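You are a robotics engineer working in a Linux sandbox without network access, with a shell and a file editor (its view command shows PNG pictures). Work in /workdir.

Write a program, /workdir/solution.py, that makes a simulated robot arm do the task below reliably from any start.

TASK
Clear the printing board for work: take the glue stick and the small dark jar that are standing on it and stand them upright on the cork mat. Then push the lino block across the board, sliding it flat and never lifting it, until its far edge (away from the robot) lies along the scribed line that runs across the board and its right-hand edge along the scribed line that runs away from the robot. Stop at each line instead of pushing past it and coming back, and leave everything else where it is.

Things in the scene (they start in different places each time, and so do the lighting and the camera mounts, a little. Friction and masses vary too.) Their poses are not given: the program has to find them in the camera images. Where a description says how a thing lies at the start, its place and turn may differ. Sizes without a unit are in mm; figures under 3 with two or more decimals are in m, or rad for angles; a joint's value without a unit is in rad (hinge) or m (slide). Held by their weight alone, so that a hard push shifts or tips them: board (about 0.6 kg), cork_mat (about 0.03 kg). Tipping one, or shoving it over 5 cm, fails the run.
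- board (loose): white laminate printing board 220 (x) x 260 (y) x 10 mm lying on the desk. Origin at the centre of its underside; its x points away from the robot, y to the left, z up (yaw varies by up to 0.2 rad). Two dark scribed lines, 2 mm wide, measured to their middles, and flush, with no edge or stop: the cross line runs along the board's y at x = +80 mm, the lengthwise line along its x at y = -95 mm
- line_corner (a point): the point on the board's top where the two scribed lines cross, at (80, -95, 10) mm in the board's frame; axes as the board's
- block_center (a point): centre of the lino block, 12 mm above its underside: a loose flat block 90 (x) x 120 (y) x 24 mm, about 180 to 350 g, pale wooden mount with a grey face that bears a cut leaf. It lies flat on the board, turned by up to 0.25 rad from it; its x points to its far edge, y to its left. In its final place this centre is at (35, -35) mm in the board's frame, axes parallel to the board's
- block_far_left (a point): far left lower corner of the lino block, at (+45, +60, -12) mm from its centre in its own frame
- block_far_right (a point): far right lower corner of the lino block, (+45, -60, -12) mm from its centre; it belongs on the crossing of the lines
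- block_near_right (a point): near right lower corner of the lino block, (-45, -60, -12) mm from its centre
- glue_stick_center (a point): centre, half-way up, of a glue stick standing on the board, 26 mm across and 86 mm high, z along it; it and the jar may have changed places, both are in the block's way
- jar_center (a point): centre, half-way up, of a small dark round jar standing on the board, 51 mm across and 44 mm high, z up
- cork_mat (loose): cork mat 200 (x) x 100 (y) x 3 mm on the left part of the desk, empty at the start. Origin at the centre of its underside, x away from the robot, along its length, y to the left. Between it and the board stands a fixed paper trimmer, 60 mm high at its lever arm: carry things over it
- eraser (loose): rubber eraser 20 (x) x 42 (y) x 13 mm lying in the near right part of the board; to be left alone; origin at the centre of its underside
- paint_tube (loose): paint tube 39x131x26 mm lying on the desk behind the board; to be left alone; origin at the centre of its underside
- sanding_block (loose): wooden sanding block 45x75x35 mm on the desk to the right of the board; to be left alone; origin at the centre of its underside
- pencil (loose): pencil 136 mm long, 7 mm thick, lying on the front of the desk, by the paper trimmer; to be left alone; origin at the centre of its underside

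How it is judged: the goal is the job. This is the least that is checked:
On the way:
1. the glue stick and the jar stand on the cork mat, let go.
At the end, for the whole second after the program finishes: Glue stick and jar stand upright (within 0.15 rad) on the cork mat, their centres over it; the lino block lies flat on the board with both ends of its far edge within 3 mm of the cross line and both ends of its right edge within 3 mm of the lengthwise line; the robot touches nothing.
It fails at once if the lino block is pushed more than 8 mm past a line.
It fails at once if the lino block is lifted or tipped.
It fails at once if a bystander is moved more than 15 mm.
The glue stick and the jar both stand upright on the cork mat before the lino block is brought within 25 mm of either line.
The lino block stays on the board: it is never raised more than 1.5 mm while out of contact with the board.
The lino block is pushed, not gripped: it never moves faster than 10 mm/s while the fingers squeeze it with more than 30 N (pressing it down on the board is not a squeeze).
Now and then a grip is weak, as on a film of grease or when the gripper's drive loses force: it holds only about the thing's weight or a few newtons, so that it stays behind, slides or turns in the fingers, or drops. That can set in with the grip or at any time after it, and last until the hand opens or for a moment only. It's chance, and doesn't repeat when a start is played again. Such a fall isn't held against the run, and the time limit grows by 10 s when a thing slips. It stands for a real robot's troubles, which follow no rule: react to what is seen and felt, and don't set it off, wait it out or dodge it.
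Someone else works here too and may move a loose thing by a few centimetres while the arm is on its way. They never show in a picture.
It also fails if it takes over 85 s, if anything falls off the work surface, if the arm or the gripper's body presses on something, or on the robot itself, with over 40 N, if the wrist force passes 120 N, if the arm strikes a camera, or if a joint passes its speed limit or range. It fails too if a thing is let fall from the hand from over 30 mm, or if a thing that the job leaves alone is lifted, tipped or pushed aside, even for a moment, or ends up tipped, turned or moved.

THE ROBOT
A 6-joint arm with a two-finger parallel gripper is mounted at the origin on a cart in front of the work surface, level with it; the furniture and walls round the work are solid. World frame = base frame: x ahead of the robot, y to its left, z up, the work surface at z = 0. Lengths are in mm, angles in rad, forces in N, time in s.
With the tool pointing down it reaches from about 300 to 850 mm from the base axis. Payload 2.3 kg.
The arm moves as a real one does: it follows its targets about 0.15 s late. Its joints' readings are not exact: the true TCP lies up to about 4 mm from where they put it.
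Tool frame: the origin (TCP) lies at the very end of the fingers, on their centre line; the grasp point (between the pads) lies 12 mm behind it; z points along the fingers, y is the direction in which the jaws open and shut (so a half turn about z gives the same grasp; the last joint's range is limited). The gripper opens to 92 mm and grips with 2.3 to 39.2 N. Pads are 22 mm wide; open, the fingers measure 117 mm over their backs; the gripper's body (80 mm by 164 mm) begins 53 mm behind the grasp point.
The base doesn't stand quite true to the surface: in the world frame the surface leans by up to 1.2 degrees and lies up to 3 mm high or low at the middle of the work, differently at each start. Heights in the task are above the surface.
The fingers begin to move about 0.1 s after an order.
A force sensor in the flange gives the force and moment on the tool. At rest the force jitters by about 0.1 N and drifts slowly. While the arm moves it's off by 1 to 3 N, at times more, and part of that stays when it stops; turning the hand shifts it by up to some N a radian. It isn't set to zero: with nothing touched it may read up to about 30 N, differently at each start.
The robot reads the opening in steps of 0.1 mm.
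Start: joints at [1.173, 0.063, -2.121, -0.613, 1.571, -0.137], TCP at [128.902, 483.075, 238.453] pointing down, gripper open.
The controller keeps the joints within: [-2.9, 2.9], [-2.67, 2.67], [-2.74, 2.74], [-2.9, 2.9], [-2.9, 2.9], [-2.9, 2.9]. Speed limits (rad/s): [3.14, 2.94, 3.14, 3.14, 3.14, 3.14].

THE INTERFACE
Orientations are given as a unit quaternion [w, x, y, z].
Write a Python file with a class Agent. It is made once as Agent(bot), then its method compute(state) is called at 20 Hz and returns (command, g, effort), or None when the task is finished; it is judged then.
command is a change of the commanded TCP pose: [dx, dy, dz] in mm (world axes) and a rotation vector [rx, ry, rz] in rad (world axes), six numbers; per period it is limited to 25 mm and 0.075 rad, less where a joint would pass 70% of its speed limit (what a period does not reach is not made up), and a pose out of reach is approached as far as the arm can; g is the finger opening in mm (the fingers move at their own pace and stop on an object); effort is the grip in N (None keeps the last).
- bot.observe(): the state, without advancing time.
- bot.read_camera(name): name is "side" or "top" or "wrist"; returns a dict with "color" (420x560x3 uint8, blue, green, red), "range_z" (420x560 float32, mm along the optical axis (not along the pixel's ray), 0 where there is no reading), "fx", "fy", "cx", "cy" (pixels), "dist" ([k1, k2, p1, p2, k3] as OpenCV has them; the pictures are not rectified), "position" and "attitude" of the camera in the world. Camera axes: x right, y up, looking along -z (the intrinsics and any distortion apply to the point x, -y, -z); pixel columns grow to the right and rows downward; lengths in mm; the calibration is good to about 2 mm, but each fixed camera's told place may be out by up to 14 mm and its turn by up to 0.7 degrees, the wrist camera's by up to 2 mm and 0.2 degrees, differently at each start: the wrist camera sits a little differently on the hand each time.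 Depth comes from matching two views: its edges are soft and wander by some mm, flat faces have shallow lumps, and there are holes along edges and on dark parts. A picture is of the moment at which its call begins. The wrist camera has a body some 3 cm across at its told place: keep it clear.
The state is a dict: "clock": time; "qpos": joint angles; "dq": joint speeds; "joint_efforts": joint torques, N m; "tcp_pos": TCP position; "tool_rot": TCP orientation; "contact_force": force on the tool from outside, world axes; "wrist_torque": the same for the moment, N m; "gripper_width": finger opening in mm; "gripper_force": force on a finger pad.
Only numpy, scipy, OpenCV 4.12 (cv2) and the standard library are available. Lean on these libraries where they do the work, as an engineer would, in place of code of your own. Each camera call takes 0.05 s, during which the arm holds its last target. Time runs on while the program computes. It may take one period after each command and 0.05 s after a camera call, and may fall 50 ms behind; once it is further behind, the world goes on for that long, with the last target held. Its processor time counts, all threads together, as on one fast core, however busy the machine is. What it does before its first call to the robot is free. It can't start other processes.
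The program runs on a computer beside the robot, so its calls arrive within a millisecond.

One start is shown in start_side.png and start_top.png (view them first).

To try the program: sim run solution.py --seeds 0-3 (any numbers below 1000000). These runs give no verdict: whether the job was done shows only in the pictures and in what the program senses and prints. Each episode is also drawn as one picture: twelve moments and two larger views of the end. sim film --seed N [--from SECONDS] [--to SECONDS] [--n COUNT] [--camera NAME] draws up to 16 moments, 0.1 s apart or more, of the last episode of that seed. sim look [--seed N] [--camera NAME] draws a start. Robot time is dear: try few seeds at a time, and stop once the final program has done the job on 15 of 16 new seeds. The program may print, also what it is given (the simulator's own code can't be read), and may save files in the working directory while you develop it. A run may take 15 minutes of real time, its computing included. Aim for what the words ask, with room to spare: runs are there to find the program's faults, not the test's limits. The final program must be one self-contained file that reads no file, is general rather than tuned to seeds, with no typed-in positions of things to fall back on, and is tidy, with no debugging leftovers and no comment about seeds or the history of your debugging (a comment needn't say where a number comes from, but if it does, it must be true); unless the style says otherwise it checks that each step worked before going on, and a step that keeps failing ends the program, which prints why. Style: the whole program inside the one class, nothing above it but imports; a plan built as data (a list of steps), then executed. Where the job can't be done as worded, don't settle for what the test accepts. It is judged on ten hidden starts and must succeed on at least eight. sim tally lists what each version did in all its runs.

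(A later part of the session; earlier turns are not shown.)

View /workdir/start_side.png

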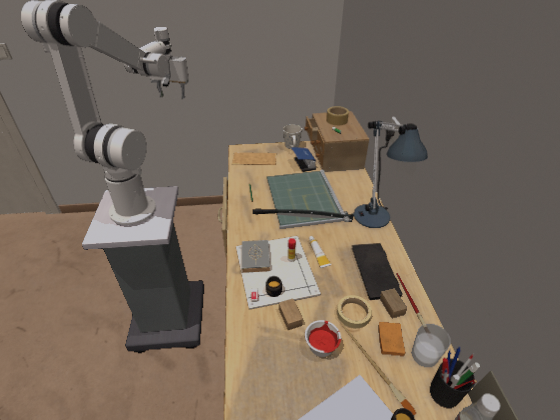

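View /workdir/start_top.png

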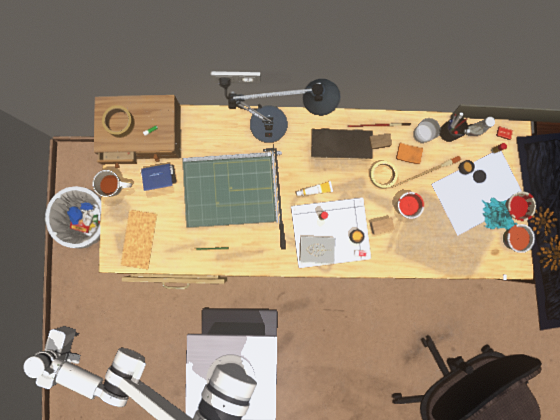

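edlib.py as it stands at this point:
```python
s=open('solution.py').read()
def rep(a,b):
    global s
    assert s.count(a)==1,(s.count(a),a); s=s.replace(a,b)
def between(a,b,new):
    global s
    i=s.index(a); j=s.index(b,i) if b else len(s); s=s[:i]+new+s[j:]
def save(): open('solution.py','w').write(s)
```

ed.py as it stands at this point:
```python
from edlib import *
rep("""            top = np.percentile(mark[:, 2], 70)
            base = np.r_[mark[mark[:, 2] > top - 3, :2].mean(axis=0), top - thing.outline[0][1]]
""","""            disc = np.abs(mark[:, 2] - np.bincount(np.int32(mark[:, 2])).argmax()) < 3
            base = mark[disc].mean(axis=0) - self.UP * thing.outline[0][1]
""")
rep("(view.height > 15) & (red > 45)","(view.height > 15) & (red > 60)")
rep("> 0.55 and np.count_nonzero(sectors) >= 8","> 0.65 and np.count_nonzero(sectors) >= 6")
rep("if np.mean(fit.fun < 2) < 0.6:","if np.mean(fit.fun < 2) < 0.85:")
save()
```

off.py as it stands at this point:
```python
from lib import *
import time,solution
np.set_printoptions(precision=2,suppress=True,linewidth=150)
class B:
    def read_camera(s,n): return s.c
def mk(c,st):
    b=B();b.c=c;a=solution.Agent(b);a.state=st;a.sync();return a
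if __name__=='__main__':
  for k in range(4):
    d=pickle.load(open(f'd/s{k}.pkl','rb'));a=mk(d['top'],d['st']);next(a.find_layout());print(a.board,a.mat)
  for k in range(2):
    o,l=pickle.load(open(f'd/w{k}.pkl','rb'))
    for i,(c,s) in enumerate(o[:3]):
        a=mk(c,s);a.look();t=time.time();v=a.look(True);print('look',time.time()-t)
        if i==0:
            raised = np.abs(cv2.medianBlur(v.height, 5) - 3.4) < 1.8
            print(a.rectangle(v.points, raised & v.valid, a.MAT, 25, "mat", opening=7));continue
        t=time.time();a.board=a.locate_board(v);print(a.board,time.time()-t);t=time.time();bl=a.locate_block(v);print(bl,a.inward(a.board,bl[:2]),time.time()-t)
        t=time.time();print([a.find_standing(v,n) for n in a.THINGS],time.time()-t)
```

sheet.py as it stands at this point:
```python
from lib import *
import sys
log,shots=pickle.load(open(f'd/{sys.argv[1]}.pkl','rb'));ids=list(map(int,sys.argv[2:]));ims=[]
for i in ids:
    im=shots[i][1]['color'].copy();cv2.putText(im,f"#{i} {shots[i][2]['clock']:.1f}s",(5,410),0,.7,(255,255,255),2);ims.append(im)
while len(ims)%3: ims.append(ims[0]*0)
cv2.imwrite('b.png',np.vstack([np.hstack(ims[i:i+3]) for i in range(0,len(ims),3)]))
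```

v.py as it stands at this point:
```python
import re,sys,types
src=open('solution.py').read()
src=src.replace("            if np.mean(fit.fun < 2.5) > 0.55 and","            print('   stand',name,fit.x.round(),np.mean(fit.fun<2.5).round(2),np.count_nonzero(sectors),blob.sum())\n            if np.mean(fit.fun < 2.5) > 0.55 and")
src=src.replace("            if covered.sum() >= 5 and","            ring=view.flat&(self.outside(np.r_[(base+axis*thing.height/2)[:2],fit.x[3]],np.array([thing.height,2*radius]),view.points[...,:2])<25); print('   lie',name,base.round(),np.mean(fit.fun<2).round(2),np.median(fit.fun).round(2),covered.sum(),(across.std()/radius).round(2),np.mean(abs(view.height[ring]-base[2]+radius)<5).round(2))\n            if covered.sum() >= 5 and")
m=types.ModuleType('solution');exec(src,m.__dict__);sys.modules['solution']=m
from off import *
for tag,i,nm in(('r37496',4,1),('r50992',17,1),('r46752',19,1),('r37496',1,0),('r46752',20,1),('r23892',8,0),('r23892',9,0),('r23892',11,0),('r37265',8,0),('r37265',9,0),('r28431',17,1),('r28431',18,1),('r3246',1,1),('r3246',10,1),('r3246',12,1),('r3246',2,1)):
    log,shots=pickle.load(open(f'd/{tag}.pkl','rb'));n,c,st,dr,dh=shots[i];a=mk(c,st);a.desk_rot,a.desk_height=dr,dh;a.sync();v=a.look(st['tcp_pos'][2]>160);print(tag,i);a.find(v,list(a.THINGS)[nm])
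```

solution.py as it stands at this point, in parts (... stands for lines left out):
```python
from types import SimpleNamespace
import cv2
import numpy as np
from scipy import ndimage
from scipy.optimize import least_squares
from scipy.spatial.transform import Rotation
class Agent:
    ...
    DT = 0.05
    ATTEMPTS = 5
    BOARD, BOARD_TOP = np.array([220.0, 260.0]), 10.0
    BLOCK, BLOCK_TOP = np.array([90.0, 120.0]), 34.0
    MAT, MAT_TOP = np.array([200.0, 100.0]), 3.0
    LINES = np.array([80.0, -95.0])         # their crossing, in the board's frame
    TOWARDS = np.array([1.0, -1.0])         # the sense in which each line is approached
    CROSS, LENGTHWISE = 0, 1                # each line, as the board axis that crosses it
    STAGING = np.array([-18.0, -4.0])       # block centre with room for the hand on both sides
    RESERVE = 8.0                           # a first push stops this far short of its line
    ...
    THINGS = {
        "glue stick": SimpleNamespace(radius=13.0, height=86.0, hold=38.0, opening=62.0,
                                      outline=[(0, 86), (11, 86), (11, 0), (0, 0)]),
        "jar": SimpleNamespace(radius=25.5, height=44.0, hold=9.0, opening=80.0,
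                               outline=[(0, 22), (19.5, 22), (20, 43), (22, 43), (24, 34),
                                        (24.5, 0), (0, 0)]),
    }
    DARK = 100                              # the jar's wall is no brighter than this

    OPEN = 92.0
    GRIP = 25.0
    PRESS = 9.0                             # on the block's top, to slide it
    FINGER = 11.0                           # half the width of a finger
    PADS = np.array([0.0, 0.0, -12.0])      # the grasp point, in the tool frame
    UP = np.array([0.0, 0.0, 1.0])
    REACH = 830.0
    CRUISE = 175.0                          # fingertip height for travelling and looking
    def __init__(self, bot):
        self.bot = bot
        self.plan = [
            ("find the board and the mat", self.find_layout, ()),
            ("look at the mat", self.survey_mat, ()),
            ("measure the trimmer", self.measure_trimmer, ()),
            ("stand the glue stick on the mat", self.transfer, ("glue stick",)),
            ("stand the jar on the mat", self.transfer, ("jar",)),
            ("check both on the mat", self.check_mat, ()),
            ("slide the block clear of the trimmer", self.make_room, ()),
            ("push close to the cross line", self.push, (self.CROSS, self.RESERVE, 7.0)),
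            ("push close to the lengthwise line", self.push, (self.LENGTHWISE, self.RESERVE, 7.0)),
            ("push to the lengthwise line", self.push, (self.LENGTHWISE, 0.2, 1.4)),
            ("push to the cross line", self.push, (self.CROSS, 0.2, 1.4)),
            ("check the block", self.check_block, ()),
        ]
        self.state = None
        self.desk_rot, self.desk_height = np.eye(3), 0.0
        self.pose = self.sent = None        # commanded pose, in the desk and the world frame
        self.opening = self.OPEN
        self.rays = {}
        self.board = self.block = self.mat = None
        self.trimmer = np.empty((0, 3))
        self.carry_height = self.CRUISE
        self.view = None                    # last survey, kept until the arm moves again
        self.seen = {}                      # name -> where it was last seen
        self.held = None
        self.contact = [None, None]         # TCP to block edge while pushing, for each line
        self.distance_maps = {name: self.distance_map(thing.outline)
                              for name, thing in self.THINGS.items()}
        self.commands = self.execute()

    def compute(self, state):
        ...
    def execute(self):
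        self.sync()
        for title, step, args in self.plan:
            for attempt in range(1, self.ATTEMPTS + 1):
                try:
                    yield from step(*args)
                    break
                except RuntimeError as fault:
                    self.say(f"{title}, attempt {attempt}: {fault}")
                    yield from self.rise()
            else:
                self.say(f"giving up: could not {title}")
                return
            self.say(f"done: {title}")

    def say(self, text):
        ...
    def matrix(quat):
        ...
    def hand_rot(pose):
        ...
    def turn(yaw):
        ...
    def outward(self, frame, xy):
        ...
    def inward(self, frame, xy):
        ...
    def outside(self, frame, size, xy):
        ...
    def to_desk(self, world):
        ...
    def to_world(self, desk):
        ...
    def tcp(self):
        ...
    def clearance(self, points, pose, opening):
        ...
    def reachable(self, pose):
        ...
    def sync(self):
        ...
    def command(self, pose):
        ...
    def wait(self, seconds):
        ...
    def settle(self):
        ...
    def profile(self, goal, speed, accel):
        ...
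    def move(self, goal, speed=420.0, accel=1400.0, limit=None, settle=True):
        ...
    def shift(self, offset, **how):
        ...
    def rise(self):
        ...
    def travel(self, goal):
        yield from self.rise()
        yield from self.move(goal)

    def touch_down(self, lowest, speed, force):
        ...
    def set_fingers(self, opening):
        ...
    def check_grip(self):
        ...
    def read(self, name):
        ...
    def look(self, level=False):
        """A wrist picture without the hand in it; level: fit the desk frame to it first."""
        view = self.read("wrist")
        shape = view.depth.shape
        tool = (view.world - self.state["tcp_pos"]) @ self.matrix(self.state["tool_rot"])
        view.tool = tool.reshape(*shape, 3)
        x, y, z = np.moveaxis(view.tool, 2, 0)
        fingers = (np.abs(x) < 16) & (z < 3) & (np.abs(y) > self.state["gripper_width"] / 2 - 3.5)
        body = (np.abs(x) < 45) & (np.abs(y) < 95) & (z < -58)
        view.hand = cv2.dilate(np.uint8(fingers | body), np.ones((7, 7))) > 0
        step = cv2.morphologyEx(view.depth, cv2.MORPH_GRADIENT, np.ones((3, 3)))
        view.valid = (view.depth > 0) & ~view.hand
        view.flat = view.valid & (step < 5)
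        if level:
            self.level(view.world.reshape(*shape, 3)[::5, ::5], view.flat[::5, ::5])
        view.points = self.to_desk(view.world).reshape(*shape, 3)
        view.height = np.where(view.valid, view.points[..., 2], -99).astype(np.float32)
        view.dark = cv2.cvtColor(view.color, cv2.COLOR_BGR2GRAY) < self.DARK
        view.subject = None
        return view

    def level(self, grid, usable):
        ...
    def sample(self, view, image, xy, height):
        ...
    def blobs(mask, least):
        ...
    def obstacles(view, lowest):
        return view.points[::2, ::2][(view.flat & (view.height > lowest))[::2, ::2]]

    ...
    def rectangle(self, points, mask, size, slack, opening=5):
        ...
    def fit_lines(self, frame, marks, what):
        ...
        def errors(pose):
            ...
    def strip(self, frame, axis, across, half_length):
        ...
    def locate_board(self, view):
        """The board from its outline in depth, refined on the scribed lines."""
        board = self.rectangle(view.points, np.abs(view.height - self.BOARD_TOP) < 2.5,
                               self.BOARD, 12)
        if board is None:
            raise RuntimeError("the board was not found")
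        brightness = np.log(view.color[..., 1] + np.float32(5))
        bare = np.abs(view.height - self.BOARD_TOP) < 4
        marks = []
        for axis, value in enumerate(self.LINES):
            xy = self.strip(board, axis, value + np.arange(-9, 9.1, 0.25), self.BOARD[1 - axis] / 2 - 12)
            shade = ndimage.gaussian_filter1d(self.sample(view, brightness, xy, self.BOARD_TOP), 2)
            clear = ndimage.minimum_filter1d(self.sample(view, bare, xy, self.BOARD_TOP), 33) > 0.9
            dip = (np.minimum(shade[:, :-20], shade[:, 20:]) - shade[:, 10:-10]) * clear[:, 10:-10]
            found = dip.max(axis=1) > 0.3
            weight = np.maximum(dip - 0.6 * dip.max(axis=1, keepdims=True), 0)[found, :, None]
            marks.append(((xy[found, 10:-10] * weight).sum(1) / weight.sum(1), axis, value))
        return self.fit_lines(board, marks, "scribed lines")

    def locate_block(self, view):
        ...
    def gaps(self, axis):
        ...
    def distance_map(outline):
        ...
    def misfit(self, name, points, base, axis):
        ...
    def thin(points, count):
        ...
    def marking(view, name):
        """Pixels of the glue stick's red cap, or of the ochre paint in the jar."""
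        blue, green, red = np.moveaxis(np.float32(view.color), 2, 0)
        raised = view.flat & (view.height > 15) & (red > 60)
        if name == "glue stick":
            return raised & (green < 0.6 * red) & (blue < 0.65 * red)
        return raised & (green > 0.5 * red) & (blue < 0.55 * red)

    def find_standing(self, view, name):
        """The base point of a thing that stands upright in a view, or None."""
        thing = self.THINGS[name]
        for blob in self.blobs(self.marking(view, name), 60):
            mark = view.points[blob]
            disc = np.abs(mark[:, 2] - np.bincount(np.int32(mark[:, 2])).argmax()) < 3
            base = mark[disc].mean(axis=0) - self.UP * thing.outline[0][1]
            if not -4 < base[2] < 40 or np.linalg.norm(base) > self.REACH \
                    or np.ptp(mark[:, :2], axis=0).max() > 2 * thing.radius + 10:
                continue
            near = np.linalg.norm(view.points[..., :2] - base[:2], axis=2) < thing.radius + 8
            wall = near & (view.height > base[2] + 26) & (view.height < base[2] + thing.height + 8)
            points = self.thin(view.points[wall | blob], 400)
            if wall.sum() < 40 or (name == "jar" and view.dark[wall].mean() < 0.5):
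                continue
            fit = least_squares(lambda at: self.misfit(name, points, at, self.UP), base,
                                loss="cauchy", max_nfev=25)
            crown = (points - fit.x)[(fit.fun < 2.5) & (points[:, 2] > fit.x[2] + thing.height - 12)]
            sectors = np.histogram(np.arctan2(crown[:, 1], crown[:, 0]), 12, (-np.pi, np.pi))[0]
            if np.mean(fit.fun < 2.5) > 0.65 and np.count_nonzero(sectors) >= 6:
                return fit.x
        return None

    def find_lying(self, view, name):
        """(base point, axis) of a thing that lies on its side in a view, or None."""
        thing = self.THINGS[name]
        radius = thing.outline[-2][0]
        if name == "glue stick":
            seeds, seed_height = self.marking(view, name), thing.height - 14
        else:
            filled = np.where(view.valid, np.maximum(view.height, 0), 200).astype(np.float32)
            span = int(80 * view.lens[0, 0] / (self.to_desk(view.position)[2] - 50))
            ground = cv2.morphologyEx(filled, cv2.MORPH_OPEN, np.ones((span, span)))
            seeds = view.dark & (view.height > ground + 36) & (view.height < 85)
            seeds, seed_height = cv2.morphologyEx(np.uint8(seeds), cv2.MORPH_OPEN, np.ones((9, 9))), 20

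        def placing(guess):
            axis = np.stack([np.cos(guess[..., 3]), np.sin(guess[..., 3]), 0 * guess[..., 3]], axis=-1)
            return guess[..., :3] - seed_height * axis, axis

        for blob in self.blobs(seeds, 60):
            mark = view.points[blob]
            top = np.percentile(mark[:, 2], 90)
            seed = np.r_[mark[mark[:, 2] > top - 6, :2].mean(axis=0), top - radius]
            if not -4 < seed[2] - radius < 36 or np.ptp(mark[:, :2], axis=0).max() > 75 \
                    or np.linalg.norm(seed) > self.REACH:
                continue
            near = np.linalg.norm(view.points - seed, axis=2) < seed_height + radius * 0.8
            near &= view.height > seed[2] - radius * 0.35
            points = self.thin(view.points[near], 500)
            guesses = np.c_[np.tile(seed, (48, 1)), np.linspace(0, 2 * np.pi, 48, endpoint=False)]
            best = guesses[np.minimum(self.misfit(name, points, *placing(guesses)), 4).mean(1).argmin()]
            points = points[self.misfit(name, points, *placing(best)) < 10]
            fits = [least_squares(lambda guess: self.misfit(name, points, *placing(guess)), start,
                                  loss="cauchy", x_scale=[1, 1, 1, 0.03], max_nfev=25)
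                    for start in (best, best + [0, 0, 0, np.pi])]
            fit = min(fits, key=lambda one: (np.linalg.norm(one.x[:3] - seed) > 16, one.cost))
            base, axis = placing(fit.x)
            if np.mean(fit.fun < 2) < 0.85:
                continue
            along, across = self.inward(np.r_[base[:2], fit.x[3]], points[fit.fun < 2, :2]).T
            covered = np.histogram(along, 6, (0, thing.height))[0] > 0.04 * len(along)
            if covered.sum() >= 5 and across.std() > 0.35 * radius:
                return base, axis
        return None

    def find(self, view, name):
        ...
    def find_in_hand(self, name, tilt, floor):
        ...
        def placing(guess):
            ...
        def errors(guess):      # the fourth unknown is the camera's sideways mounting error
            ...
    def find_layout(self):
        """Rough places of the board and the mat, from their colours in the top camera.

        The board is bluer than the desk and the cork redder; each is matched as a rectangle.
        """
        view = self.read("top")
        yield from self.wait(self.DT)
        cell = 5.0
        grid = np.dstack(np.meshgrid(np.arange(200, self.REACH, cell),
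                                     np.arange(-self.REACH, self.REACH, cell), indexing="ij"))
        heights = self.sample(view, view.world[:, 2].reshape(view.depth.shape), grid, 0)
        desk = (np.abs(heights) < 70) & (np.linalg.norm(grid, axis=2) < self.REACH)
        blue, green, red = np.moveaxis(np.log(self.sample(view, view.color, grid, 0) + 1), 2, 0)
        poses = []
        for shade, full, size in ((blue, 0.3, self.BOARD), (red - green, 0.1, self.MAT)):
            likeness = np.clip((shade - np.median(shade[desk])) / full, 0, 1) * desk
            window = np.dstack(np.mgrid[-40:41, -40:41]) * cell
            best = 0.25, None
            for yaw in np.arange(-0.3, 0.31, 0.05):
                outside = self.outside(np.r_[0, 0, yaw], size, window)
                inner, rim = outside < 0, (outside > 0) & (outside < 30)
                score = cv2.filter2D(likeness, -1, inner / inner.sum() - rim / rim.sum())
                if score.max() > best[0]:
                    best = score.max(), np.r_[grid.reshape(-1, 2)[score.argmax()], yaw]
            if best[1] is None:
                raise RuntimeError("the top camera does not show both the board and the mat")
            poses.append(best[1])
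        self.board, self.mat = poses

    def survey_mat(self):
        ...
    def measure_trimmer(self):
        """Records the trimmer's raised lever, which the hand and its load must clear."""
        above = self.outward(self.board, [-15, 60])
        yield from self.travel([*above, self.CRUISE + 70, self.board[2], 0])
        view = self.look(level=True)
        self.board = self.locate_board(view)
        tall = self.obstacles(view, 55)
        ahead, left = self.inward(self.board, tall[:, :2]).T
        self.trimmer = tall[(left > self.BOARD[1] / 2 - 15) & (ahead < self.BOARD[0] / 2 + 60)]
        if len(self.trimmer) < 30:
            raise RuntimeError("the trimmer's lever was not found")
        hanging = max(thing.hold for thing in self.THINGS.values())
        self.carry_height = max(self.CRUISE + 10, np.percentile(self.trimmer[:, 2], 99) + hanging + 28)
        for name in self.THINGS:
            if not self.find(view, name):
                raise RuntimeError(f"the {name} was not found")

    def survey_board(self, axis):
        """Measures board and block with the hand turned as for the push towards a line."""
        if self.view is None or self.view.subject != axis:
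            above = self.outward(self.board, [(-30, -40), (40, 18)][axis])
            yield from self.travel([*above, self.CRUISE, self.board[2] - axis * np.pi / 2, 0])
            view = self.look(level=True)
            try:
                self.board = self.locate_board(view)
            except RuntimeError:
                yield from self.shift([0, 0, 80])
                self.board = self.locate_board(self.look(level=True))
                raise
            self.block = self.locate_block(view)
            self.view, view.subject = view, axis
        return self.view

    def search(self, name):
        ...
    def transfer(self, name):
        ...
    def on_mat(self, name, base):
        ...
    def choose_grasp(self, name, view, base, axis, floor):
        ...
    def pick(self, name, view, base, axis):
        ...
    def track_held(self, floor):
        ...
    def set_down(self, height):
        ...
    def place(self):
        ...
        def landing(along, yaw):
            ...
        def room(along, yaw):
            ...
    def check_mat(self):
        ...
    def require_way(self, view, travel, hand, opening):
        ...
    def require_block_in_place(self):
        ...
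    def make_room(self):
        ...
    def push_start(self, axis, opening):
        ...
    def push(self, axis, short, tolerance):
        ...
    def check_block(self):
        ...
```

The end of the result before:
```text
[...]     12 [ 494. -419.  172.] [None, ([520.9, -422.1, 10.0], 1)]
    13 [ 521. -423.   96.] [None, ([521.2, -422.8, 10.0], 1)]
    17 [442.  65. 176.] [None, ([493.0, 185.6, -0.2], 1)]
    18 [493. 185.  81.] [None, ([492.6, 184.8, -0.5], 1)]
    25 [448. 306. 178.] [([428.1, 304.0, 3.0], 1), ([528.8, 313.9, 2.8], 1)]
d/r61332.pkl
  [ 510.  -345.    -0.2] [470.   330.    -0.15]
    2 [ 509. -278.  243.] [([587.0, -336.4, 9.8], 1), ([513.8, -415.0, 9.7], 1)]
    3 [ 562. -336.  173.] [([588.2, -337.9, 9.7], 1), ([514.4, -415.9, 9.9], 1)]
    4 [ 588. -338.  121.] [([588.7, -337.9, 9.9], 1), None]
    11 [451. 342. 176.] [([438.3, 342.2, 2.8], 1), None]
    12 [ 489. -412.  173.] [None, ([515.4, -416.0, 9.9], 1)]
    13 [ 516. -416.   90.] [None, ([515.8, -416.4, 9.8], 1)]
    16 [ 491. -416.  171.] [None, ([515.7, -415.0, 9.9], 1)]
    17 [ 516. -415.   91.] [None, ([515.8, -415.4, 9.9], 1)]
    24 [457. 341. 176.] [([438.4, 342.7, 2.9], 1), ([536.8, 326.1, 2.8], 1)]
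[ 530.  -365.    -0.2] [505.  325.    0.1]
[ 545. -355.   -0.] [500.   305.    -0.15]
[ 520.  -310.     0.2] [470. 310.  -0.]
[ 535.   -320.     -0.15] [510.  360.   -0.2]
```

```bash
cd /workdir; cat > ed.py <<'E'
from edlib import *
rep("""            if not self.find(view, name):
                raise RuntimeError(f"the {name} was not found")
""","""            self.seen[name] = self.board[:2]
            self.find(view, name)
""")
rep('''which the hand and its load must clear."""''','''which hand and load must clear, and the things."""''')
save()
E
python3 ed.py; sim run solution.py --seeds 200-203 | grep -v "  done: "; sim run solution.py --seeds 204-207 | grep -v "  done: "
```

```text
seed 200: ran (63.15 s, 0.05 s of it while the program computed)
  peaks (forces smoothed over 0.04 s; joint_speed as a share of its limit): {'wrist_N': 12.42, 'joint_speed': 0.47}
  printed:
     61.8 s  the far and right edges' ends are [-0.3  0.3  0.6  0.1] mm short of their lines
seed 201: ran (62.98 s, 0.12 s of it while the program computed)
  peaks (forces smoothed over 0.04 s; joint_speed as a share of its limit): {'wrist_N': 10.26, 'joint_speed': 0.45}
  printed:
     61.6 s  the far and right edges' ends are [0.5 0.3 0.5 0.6] mm short of their lines
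seed 202: ran (68.16 s, 0.06 s of it while the program computed)
  peaks (forces smoothed over 0.04 s; joint_speed as a share of its limit): {'wrist_N': 10.37, 'joint_speed': 0.45}
  printed:
      9.9 s  stand the glue stick on the mat, attempt 1: the grip on the glue stick is weak
     66.8 s  the far and right edges' ends are [ 0.3 -0.2 -0.7 -0.4] mm short of their lines
seed 203: ran (63.16 s, 0.11 s of it while the program computed)
  peaks (forces smoothed over 0.04 s; joint_speed as a share of its limit): {'wrist_N': 11.36, 'joint_speed': 0.45}; upsets: ['cork_mat was moved 23 mm at 11.4 s']
  printed:
     61.8 s  the far and right edges' ends are [0.4 0.2 0.2 0.4] mm short of their lines
seed 200 drawn, picture: /workdir/pics/film_29_200.png
seed 201 drawn, picture: /workdir/pics/film_29_201.png
seed 202 drawn, picture: /workdir/pics/film_29_202.png
seed 203 drawn, picture: /workdir/pics/film_29_203.png
4 run
seed 204: ran (46.15 s, 0.05 s of it while the program computed)
  peaks (forces smoothed over 0.04 s; joint_speed as a share of its limit): {'wrist_N': 11.41, 'joint_speed': 0.47}
  printed:
     22.0 s  stand the jar on the mat, attempt 1: the grip on the jar is weak
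     44.8 s  push close to the cross line, attempt 1: there is no room for the hand beside the block
     44.8 s  push close to the cross line, attempt 2: there is no room for the hand beside the block
     44.8 s  push close to the cross line, attempt 3: there is no room for the hand beside the block
     44.8 s  push close to the cross line, attempt 4: there is no room for the hand beside the block
     44.8 s  push close to the cross line, attempt 5: there is no room for the hand beside the block
     44.8 s  giving up: could not push close to the cross line
seed 205: ran (62.55 s)
  peaks (forces smoothed over 0.04 s; joint_speed as a share of its limit): {'wrist_N': 9.92, 'joint_speed': 0.48}; upsets: ['cork_mat was moved 21 mm at 1.3 s']
  printed:
     61.2 s  the far and right edges' ends are [ 0.2 -0.1  0.2  0.4] mm short of their lines
seed 206: ran (62.45 s)
  peaks (forces smoothed over 0.04 s; joint_speed as a share of its limit): {'wrist_N': 14.65, 'joint_speed': 0.45}; upsets: ['cork_mat was moved 22 mm at 11.3 s']
  printed:
     61.1 s  the far and right edges' ends are [0.2 0.7 0.6 0.3] mm short of their lines
seed 207: ran (67.36 s, 0.06 s of it while the program computed)
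  peaks (forces smoothed over 0.04 s; joint_speed as a share of its limit): {'wrist_N': 13.27, 'joint_speed': 0.45}; upsets: ['cork_mat was moved 16 mm at 1.0 s']
  printed:
     22.6 s  stand the jar on the mat, attempt 1: the grip on the jar is weak
     66.0 s  the far and right edges' ends are [0.3 0.3 0.6 0.6] mm short of their lines
seed 204 drawn, picture: /workdir/pics/film_33_204.png
seed 205 drawn, picture: /workdir/pics/film_33_205.png
seed 206 drawn, picture: /workdir/pics/film_33_206.png
seed 207 drawn, picture: /workdir/pics/film_33_207.png
4 run
```

View /workdir/pics/film_33_204.png

```bash
cd /workdir; cat >> devtail.py <<'E'
    def require_way(s,view,travel,hand,opening):
        o=s.obstacles(view,15);o=np.vstack([o[s.outside(s.block,s.BLOCK,o[:,:2])>5],s.trimmer])
        for sh in np.linspace(0,1,5):
            h=hand+np.r_[sh*travel,0,0,0];c=s.clearance(o,h,opening)
            if c<10: print('   tight',sh,round(c,1),h.round(1),[p.round(1).tolist() for p in o if s.clearance(p[None],h,opening)<max(c+.5,3)][:6])
        return _A.require_way(s,view,travel,hand,opening)
E
(cat solution.py devtail.py; echo "Agent.ATTEMPTS=2") > dev.py; sim run dev.py --seeds 204-204 | tail -32
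```

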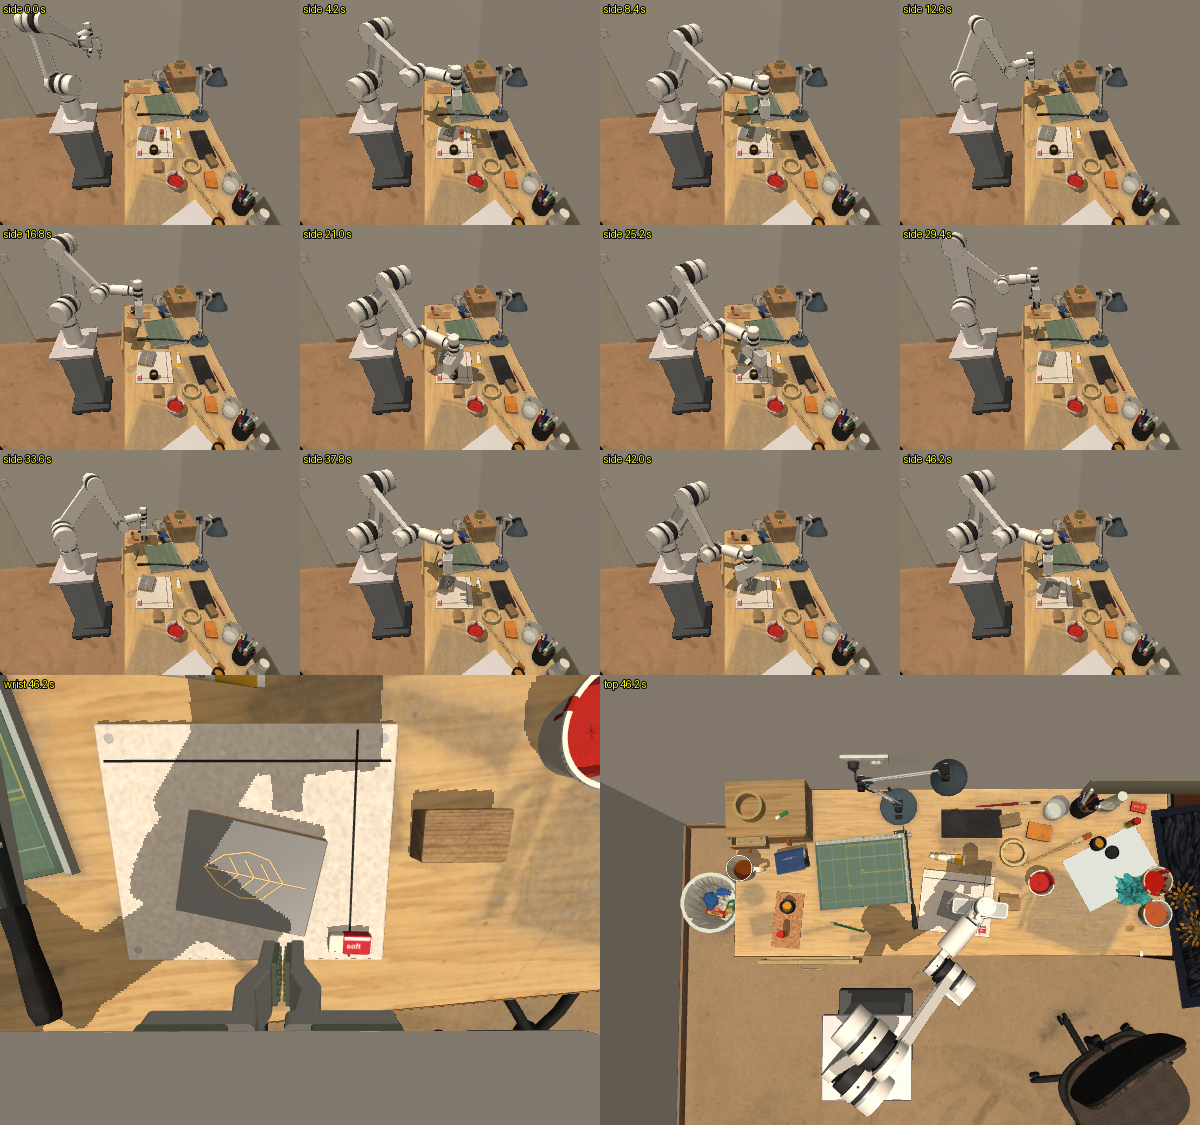

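```text
      7.6 s     inhand#6 (array([-0.1,  0. , 39.1]), 0.011) w=24.5 f=25.2 cpu=0.12
      8.6 s     inhand#7 (array([ 0.2,  0. , 39.1]), 0.008) w=24.5 f=25.2 cpu=0.09
     10.7 s     inhand#9 (array([-0.1,  0. , 38.8]), 0.015) w=24.5 f=25.2 cpu=0.09
     12.2 s     inhand#10 (array([-0.1,  0. , 39.1]), 0.011) w=24.5 f=25.2 cpu=0.09
     15.6 s  done: stand the glue stick on the mat
     17.9 s     find#12 jar (array([ 537. , -404.4,   10. ]), array([0., 0., 1.]))
     19.0 s     find#13 jar (array([ 539. , -404.8,    9.7]), array([0., 0., 1.]))
     20.1 s     inhand#14 (array([ 1.3,  0. , 10.2]), -0.015) w=80.0 f=0.0 cpu=0.09
     21.0 s     inhand#15 (array([ 1.2,  0. , 10.6]), -0.02) w=48.8 f=25.0 cpu=0.08
     22.0 s     inhand#16 (array([ 1.1,  0. , 10.6]), -0.01) w=48.8 f=25.0 cpu=0.09
     24.4 s     inhand#18 (array([ 1.1,  0. , 10.4]), -0.004) w=48.8 f=25.0 cpu=0.12
     26.0 s     inhand#19 (array([ 1. ,  0. , 10.5]), -0.008) w=48.8 f=25.0 cpu=0.07
     29.4 s  done: stand the jar on the mat
     29.4 s  done: check both on the mat
     31.6 s     board#21 [550.85, -316.84, -0.11] block [-44.33  54.51] -0.221 contact [None, None]
     39.0 s     board#23 [550.93, -316.83, -0.11] block [-17.14  -2.86] -0.224 contact [None, None]
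     39.0 s  done: slide the block clear of the trimmer
     44.2 s     board#25 [550.87, -316.82, -0.11] block [26.37  7.49] 0.000 contact [None, None]
     44.2 s  done: push close to the cross line
     46.1 s     board#26 [552.17, -319.04, -0.11] block [26.85  7.07] -0.002 contact [10.29, None]
     50.9 s     board#28 [552.02, -318.94, -0.11] block [ 25.96 -25.26] 0.001 contact [10.29, None]
     50.9 s  done: push close to the lengthwise line
     55.4 s     board#30 [551.9, -319.0, -0.12] block [ 25.55 -34.91] 0.002 contact [10.29, 9.27]
     55.4 s  done: push to the lengthwise line
     57.3 s     board#31 [550.91, -316.81, -0.11] block [ 24.65 -34.92] -0.003 contact [10.29, 9.54]
     61.7 s     board#33 [550.88, -316.82, -0.11] block [ 34.73 -34.73] 0.000 contact [10.29, 9.54]
     61.7 s  done: push to the cross line
     61.7 s  the far and right edges' ends are [0.3 0.3 0.3 0.3] mm short of their lines
     61.7 s  done: check the block
    saved r15851
seed 204 drawn, picture: /workdir/pics/film_34_204.png
1 run
```

```bash
cd /workdir; cat > ph.py <<'E'
from off import *
import glob
for f in sorted(glob.glob('d/r*.pkl')):
    log,shots=pickle.load(open(f,'rb'))
    for i,(nm,c,st,dr,dh) in enumerate(shots):
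        if nm!='wrist' or st['tcp_pos'][2]<160 or st['gripper_force']>2: continue
        a=mk(c,st);a.desk_rot,a.desk_height=dr,dh;a.sync();v=a.look(True)
        near=cv2.dilate(np.uint8(v.hand),np.ones((9,9)))>0
        m=v.flat&near&(v.height>40); m[:, :170]=0; m[:,400:]=0
        if m.any(): print(f,i,round(st['gripper_width']),m.sum(),np.argwhere(m).mean(0).round(),np.percentile(v.height[m],[0,50,100]).round(),v.tool[m].mean(0).round())
E
python3 ph.py
```

```text
d/r15851.pkl 2 92 59 [302. 177.] [115. 117. 118.] [-96. -96. 126.]
d/r15851.pkl 3 92 26 [257. 387.] [45. 49. 51.] [-51. 105. 129.]
d/r23892.pkl 2 92 6 [252. 184.] [105. 107. 108.] [-49. -89. 138.]
d/r28431.pkl 2 92 144 [267. 180.] [ 99. 109. 113.] [-63. -93. 134.]
d/r28431.pkl 3 92 73 [257. 372.] [40. 46. 51.] [-50.  90. 130.]
d/r3246.pkl 2 92 15 [253. 182.] [110. 112. 113.] [-49. -90. 134.]
d/r37265.pkl 2 92 39 [256. 180.] [109. 112. 115.] [-50. -91. 131.]
d/r37496.pkl 3 92 30 [245. 362.] [45. 49. 51.] [-38.  80. 129.]
d/r46752.pkl 17 91 18 [338. 267.] [116. 118. 119.] [-85.  -6.  58.]
d/r46752.pkl 22 92 37 [338. 264.] [116. 118. 118.] [-86.  -8.  59.]
d/r46752.pkl 27 92 23 [338. 265.] [117. 118. 118.] [-86.  -7.  59.]
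d/r50992.pkl 3 92 21 [254. 385.] [48. 50. 51.] [-47. 101. 127.]
d/r61332.pkl 2 92 2 [246. 170.] [111. 111. 111.] [ -41. -100.  135.]
d/r61332.pkl 3 92 13 [252. 382.] [49. 50. 51.] [-45.  99. 127.]
```

```bash
cd /workdir; cat > ph.py <<'E'
from off import *
import glob
for f in sorted(glob.glob('d/r*.pkl')):
    log,shots=pickle.load(open(f,'rb'))
    for i,(nm,c,st,dr,dh) in enumerate(shots):
        if nm!='wrist' or st['tcp_pos'][1]>-200 or abs(st['tcp_pos'][2]-170)>12 or st['gripper_force']>2 or st['clock']<31: continue
        a=mk(c,st);a.desk_rot,a.desk_height=dr,dh;a.sync();v=a.look(True)
        a.board=a.locate_board(v);a.block=a.locate_block(v)
        m=v.flat&(v.height>15);P=v.points[m];px=np.argwhere(m);b=a.inward(a.board,P[:,:2]);out=a.outside(a.block,a.BLOCK,P[:,:2])
        k=(out>5)&(abs(b[:,1]-20)<85)&(abs(b[:,0])<135)&~((b[:,0]>110))
        if k.any(): print(f,i,round(st['gripper_width']),k.sum(),px[k][:3].tolist(),P[k,2][:3].round(),out[k][:3].round(),b[k][:3].round().tolist())
E
python3 ph.py
```

```text
d/r23892.pkl 19 92 1476 [[147, 271], [147, 278], [148, 269]] [43. 44. 45.] [62. 62. 61.] [[69.0, 24.0], [70.0, 18.0], [68.0, 26.0]]
d/r50992.pkl 28 2 2 [[248, 284], [248, 285]] [15. 15.] [11. 10.] [[-83.0, -47.0], [-83.0, -48.0]]
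```

```bash
cd /workdir; cat > ed.py <<'E'
from edlib import *
rep("""        return view.points[::2, ::2][(view.flat & (view.height > lowest))[::2, ::2]]
""","""        \"\"\"Points on whatever stands above a height, without the specks that edges throw.\"\"\"
        solid = cv2.morphologyEx(np.uint8(view.flat & (view.height > lowest)), cv2.MORPH_OPEN,
                                 np.ones((3, 3)))
        return view.points[::2, ::2][solid[::2, ::2] > 0]
""")
rep("""                    yield from self.rise()
            else:""","""                    self.view = None
                    yield from self.rise()
                    yield from self.settle()
            else:""")
rep("""            above = self.outward(self.board, [(-30, -40), (40, 18)][axis])
            yield from self.travel([*above,""","""            above = self.outward(self.board, [(-30, -40), (40, 18)][axis])
            yield from self.rise()
            self.opening = max(self.opening, 60.0)      # shut fingers would hide the block
            yield from self.move([*above,""")
save()
E
python3 ed.py; python3 ph.py; cat > tr.py <<'E'
from off import *
import glob
from scipy.spatial import cKDTree
for f in sorted(glob.glob('d/r*.pkl')):
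    log,shots=pickle.load(open(f,'rb'));nm,c,st,dr,dh=shots[2]
    a=mk(c,st);a.desk_rot,a.desk_height=dr,dh;a.sync();v=a.look(True)
    sel=lambda p:p[(p[:,1]>-200)&(p[:,1]<-120)&(p[:,0]<700)]
    new=sel(a.obstacles(v,55));old=sel(v.points[v.flat&(v.height>55)])
    print(f,len(new),new[:,0].min().round(),old[:,0].min().round(),new[:,1].min().round(),old[:,1].min().round(),new[:,2].max().round(),np.percentile(cKDTree(new).query(old)[0],[90,99,100]).round(1))
E
python3 tr.py
```

```text
d/r23892.pkl 19 92 1476 [[147, 271], [147, 278], [148, 269]] [43. 44. 45.] [62. 62. 61.] [[69.0, 24.0], [70.0, 18.0], [68.0, 26.0]]
d/r50992.pkl 28 2 2 [[248, 284], [248, 285]] [15. 15.] [11. 10.] [[-83.0, -47.0], [-83.0, -48.0]]
d/r15851.pkl 327 462.0 461.0 -174.0 -175.0 118.0 [1.4 4.7 6.6]
d/r19738.pkl 592 463.0 461.0 -175.0 -176.0 118.0 [ 1.4  4.4 10.5]
d/r23892.pkl 475 462.0 460.0 -175.0 -176.0 118.0 [1.4 4.2 6.2]
d/r28431.pkl 398 462.0 459.0 -171.0 -171.0 118.0 [1.4 4.  6.5]
d/r3246.pkl 488 460.0 459.0 -175.0 -175.0 119.0 [1.4 4.7 8.9]
d/r37265.pkl 491 461.0 458.0 -174.0 -174.0 119.0 [1.3 3.3 7.9]
d/r37496.pkl 546 468.0 463.0 -173.0 -173.0 118.0 [1.3 3.2 8.3]
d/r46752.pkl 426 493.0 490.0 -169.0 -169.0 114.0 [1.4 3.8 6.8]
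d/r50992.pkl 587 460.0 459.0 -174.0 -175.0 119.0 [1.3 4.2 7.6]
d/r61332.pkl 409 487.0 486.0 -170.0 -173.0 114.0 [1.4 3.6 6.8]
```

```bash
cd /workdir; sed -i 's/self.outward(self.board, \[-15, 60\])/self.outward(self.board, [-35, 60])/' solution.py; sim run solution.py --seeds 300-303 | grep -v -e "  done: " -e printed: -e drawn; sim run solution.py --seeds 304-307 | grep -v -e "  done: " -e printed: -e drawn
```

```text
seed 300: ran (63.3 s)
  peaks (forces smoothed over 0.04 s; joint_speed as a share of its limit): {'wrist_N': 10.78, 'joint_speed': 0.47}; upsets: ['cork_mat was moved 15 mm at 1.1 s']
     62.0 s  the far and right edges' ends are [0.5 0.4 0.8 0.9] mm short of their lines
seed 301: ran (51.6 s, 0.05 s of it while the program computed)
  peaks (forces smoothed over 0.04 s; joint_speed as a share of its limit): {'wrist_N': 1.14, 'joint_speed': 0.31}; upsets: ['cork_mat was moved 23 mm at 1.1 s']
     13.8 s  stand the glue stick on the mat, attempt 1: the glue stick was not found
     22.6 s  stand the glue stick on the mat, attempt 2: the glue stick was not found
     31.8 s  stand the glue stick on the mat, attempt 3: the glue stick was not found
     41.0 s  stand the glue stick on the mat, attempt 4: the glue stick was not found
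     50.1 s  stand the glue stick on the mat, attempt 5: the glue stick was not found
     50.3 s  giving up: could not stand the glue stick on the mat
seed 302: ran (64.0 s)
  peaks (forces smoothed over 0.04 s; joint_speed as a share of its limit): {'wrist_N': 10.62, 'joint_speed': 0.45}; upsets: ['cork_mat was moved 35 mm at 1.0 s']
     62.6 s  the far and right edges' ends are [0.4 0.2 0.2 0.3] mm short of their lines
seed 303: ran (68.75 s)
  peaks (forces smoothed over 0.04 s; joint_speed as a share of its limit): {'wrist_N': 10.42, 'joint_speed': 0.45}
      9.8 s  stand the glue stick on the mat, attempt 1: the grip on the glue stick is weak
     67.4 s  the far and right edges' ends are [ 0.3 -0.3  0.6  1.1] mm short of their lines
4 run
seed 304: ran (61.95 s, 0.05 s of it while the program computed)
  peaks (forces smoothed over 0.04 s; joint_speed as a share of its limit): {'wrist_N': 11.64, 'joint_speed': 0.45}
     60.6 s  the far and right edges' ends are [0.3 0.2 0.7 0.8] mm short of their lines
seed 305: ran (62.31 s, 0.06 s of it while the program computed)
  peaks (forces smoothed over 0.04 s; joint_speed as a share of its limit): {'wrist_N': 12.03, 'joint_speed': 0.45}; upsets: ['cork_mat was moved 32 mm at 0.9 s']
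     61.0 s  the far and right edges' ends are [0.2 0.3 0.6 0.5] mm short of their lines
seed 306: ran (63.85 s)
  peaks (forces smoothed over 0.04 s; joint_speed as a share of its limit): {'wrist_N': 11.23, 'joint_speed': 0.45}; upsets: ['cork_mat was moved 31 mm at 1.0 s']
     62.5 s  the far and right edges' ends are [0.4 0.3 0.6 0.7] mm short of their lines
seed 307: ran (67.3 s, 0.05 s of it while the program computed)
  peaks (forces smoothed over 0.04 s; joint_speed as a share of its limit): {'wrist_N': 12.55, 'joint_speed': 0.45}
     10.1 s  stand the glue stick on the mat, attempt 1: the grip on the glue stick is weak
     66.0 s  the far and right edges' ends are [0.  0.4 0.8 0.6] mm short of their lines
4 run
```

```bash
cd /workdir; (cat solution.py devtail.py; echo "Agent.ATTEMPTS=1") > dev.py; sim run dev.py --seeds 301-301 | tee o.txt; T=$(grep saved o.txt | awk '{print $2}'); python3 sheet.py $T 2 3 4; cat > v.py <<E
from off import *
log,shots=pickle.load(open('d/$T.pkl','rb'));ims=[]
for i in (2,3):
    n,c,st,dr,dh=shots[i];a=mk(c,st);a.desk_rot,a.desk_height=dr,dh;a.sync();view=a.look(True);name='glue stick'
    m=view.flat&(abs(view.height-96)<3)&(view.points[...,1]<-220);print(m.sum(),np.percentile(c['color'][m],[10,50,90],axis=0))
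E
python3 v.py
```

View /workdir/b.png

```text
seed 301: ran (15.3 s, 0.05 s of it while the program computed)
  peaks (forces smoothed over 0.04 s; joint_speed as a share of its limit): {'wrist_N': 1.14, 'joint_speed': 0.31}; upsets: ['cork_mat was moved 23 mm at 1.1 s']
  printed:
      0.1 s  done: find the board and the mat
      1.8 s  done: look at the mat
      3.9 s     find#2 glue stick (array([ 544. , -385.1,   10.5]), array([0., 0., 1.]))
      3.9 s     find#2 jar (array([ 600.5, -287.1,    9.9]), array([0., 0., 1.]))
      3.9 s  done: measure the trimmer
      4.9 s     find#3 glue stick None
      6.0 s     find#4 glue stick (array([ 545. , -386.1,   10.3]), array([0., 0., 1.]))
      7.0 s     find#5 glue stick None
      8.8 s     find#6 glue stick None
     10.2 s     find#7 glue stick None
     12.7 s     find#8 glue stick (array([ 543.8, -385.2,   10.5]), array([0., 0., 1.]))
     13.8 s     find#9 glue stick None
     13.8 s  stand the glue stick on the mat, attempt 1: the glue stick was not found
     14.0 s  giving up: could not stand the glue stick on the mat
    saved r13209
seed 301 drawn, picture: /workdir/pics/film_43_301.png
1 run
425 [[ 55.  66. 190.]
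 [ 59.  69. 202.]
 [ 61.  72. 204.]]
706 [[ 96. 114. 182.]
 [101. 120. 184.]
 [104. 123. 194.]]
```

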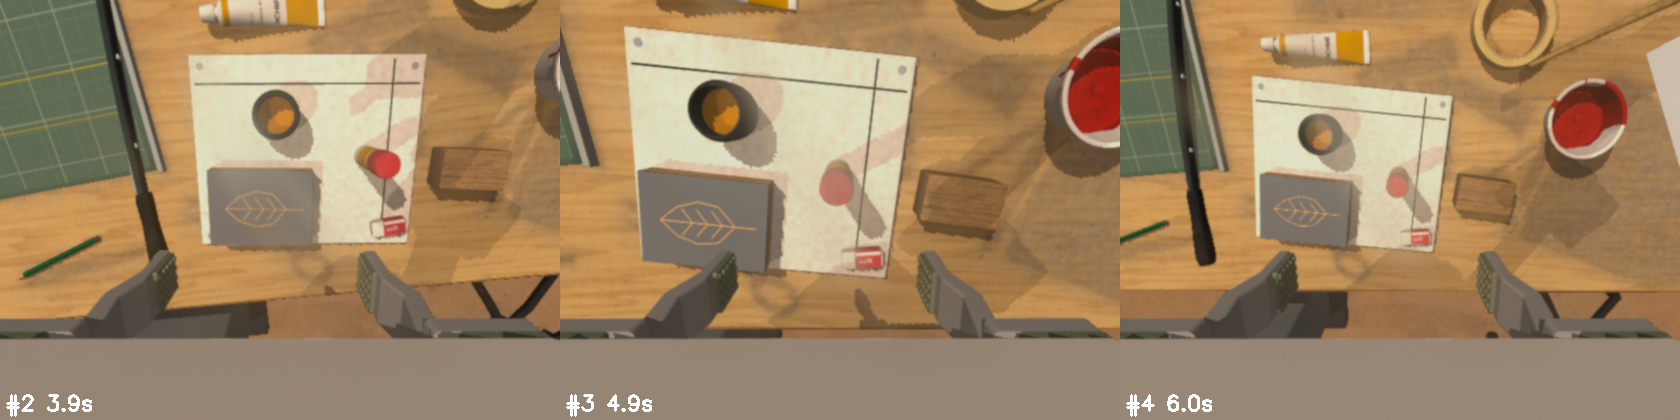

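```bash
cd /workdir; cat > ed.py <<'E'
from edlib import *
between('        """Pixels of the glue stick\'s red cap',"    def find_standing",'''        """Pixels that may be the glue stick's red cap, or the ochre paint in the jar.

        Differences between the channels are used, since glare adds to all three.
        """
        blue, green, red = np.moveaxis(np.float32(view.color), 2, 0)
        raised = view.flat & (view.height > 15)
        if name == "glue stick":
            return raised & (red - green > 20) & (red - green > 1.3 * (green - blue))
        return raised & (red - blue > 30) & (green - blue > 0.35 * (red - blue))

''')
rep("view.dark = cv2.cvtColor(view.color, cv2.COLOR_BGR2GRAY) < self.DARK","view.grey = cv2.cvtColor(view.color, cv2.COLOR_BGR2GRAY)")
rep("""            if wall.sum() < 40 or (name == "jar" and view.dark[wall].mean() < 0.5):
                continue
""","""            if wall.sum() < 40:
                continue
            if name == "jar" and np.median(view.grey[wall]) > np.median(view.grey[blob]) + 10:
                continue        # a pale cup, not the dark jar
""")
rep("seeds = view.dark &","seeds = (view.grey < 125) &")
rep("    DARK = 100                              # the jar's wall is no brighter than this\n","")
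rep("dip.max(axis=1) > 0.3","dip.max(axis=1) > 0.16")
rep("""            likeness = np.clip((shade - np.median(shade[desk])) / full, 0, 1) * desk
""","""            shade = np.uint8(np.clip(128 + 25 * desk * (shade - np.median(shade[desk])) / full, 0, 255))
            around = cv2.medianBlur(shade, 2 * int(1.2 * np.sqrt(size.prod()) / cell) + 1)
            likeness = np.clip((np.float32(shade) - around) / 25, 0, 2) * desk
""")
rep("best = 0.25, None","best = 0.12, None")
save()
E
python3 ed.py; cat > hz.py <<'E'
from off import *
import glob
rng=np.random.default_rng(1)
def haze(c,uv,k,sig):
    c=dict(c);y,x=np.indices((420,560));w=k*np.exp(-((x-uv[0])**2+(y-uv[1])**2)/2/sig**2)[...,None]
    c['color']=np.uint8(c['color']*(1-w)+w*np.array([165,185,205]));return c
n=bad=0
def tr(f):
    try:return f()
    except RuntimeError as e:return None
for f in sorted(glob.glob('d/r*.pkl')):
    log,shots=pickle.load(open(f,'rb'))
    a=mk(*shots[0][1:3]);list(a.find_layout());ref=np.r_[a.board,a.mat];print(f,ref)
    for p in (a.board,a.mat,(a.board+a.mat)/2,a.mat+[0,120,0]):
        b=mk(haze(shots[0][1],proj(shots[0][1],np.r_[p[:2],0]),.5,60),shots[0][2])
        if tr(lambda:list(b.find_layout())) is None or abs(np.r_[b.board,b.mat]-ref).max()>15: print('  TOP BAD',p,b.board,b.mat)
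    for i,(nm,c,st,dr,dh) in enumerate(shots):
        if nm!='wrist' or st['tcp_pos'][2]<70 or st['gripper_force']>2 or (f.endswith('46752.pkl') and i>21): continue
        def view(c):
            a=mk(c,st);a.desk_rot,a.desk_height=dr,dh;a.sync();return a,a.look(st['tcp_pos'][2]>160)
        a,v=view(c)
        for name in a.THINGS:
            r=a.find(v,name)
            if r and (r[0][1]>420 or r[0][0]>650 or r[0][1]<-480): print('  FALSE?',i,name,r)
            if f.endswith('13209.pkl'): print('   ',i,name,r and r[0])
            if r:
                b,w=view(haze(c,proj(c,r[0]+r[1]*35),.55,70));q=b.find(w,name);n+=1
                if not q or abs(q[0]-r[0]).max()>2: bad+=1;print('  miss',i,name,r[0],r[1][2],q)
        if st['clock']>31 and abs(st['tcp_pos'][2]-170)<12 and st['tcp_pos'][1]<-220:
            def bb(a,v): a.board=a.locate_board(v);return a.inward(a.board,a.locate_block(v)[:2])
            r=tr(lambda:bb(a,v));q=tr(lambda:bb(*view(haze(c,rng.uniform([200,50],[400,200]),.55,70))));n+=1
            if r is None or q is None or abs(r-q).max()>.5: bad+=1;print('  block',i,r,q)
print(bad,n)
E
OMP_NUM_THREADS=1 python3 hz.py
```

```text
d/r13209.pkl [ 550.  -345.    -0.1  475.   305.    -0.1]
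  TOP BAD [475.  305.   -0.1] [ 550.  -345.    -0.1] [ 475. -540.   -0.]
  TOP BAD [475.  425.   -0.1] [ 550.  -345.    -0.1] [ 470. -540.   -0.]
    1 glue stick None
    1 jar None
    2 glue stick [ 543.97 -385.11   10.46]
    2 jar [ 600.51 -287.49    9.94]
    3 glue stick [ 545.82 -386.72   10.49]
    3 jar [ 601.19 -287.75   10.05]
    4 glue stick [ 545.04 -386.05   10.27]
    4 jar [ 599.62 -287.55   10.19]
    5 glue stick [ 545.81 -386.18   10.52]
    5 jar [ 600.84 -288.02    9.95]
    6 glue stick None
    6 jar [ 596.48 -289.73    9.77]
    7 glue stick None
    7 jar None
    8 glue stick [ 543.78 -385.18   10.5 ]
    8 jar [ 599.   -287.35   10.34]
    9 glue stick [ 545.24 -386.63   10.44]
    9 jar [ 601.08 -287.91    9.98]
d/r15851.pkl [ 565.  -335.    -0.1  505.   275.    -0.1]
  miss 4 jar [ 537.09 -403.63    9.89] 1.0 (array([ 538.5 , -400.52,   10.05]), array([0., 0., 1.]))
d/r19738.pkl [ 535.   -345.      0.15  515.    285.      0.1 ]
  TOP BAD [515.  285.    0.1] [ 535.   -345.      0.15] [ 495.  -555.     0.3]
d/r23892.pkl [ 575.  -315.    -0.1  505.   350.    -0.2]
d/r28431.pkl [ 575.   -325.     -0.15  515.    315.      0.1 ]
  TOP BAD [515.  315.    0.1] [ 575.   -325.     -0.15] [ 700. -185.   -0.]
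  TOP BAD [515.  435.    0.1] [ 575.   -325.     -0.15] [ 660. -180.   -0.]
d/r3246.pkl [ 535.   -320.     -0.15  510.    360.     -0.2 ]
d/r37265.pkl [ 535.   -320.     -0.15  505.    285.     -0.15]
d/r37496.pkl [ 545.   -355.     -0.    500.    305.     -0.15]
d/r46752.pkl [ 540.   -350.     -0.05  500.    270.      0.15]
d/r50992.pkl [ 525.   -340.      0.15  475.    320.      0.1 ]
d/r61332.pkl [ 510.   -345.     -0.2   470.    330.     -0.15]
  block 27 [-16.38  -2.93] [-17.23  -3.13]
  block 30 [25.04 -2.74] [24.97 -3.43]
3 188
```

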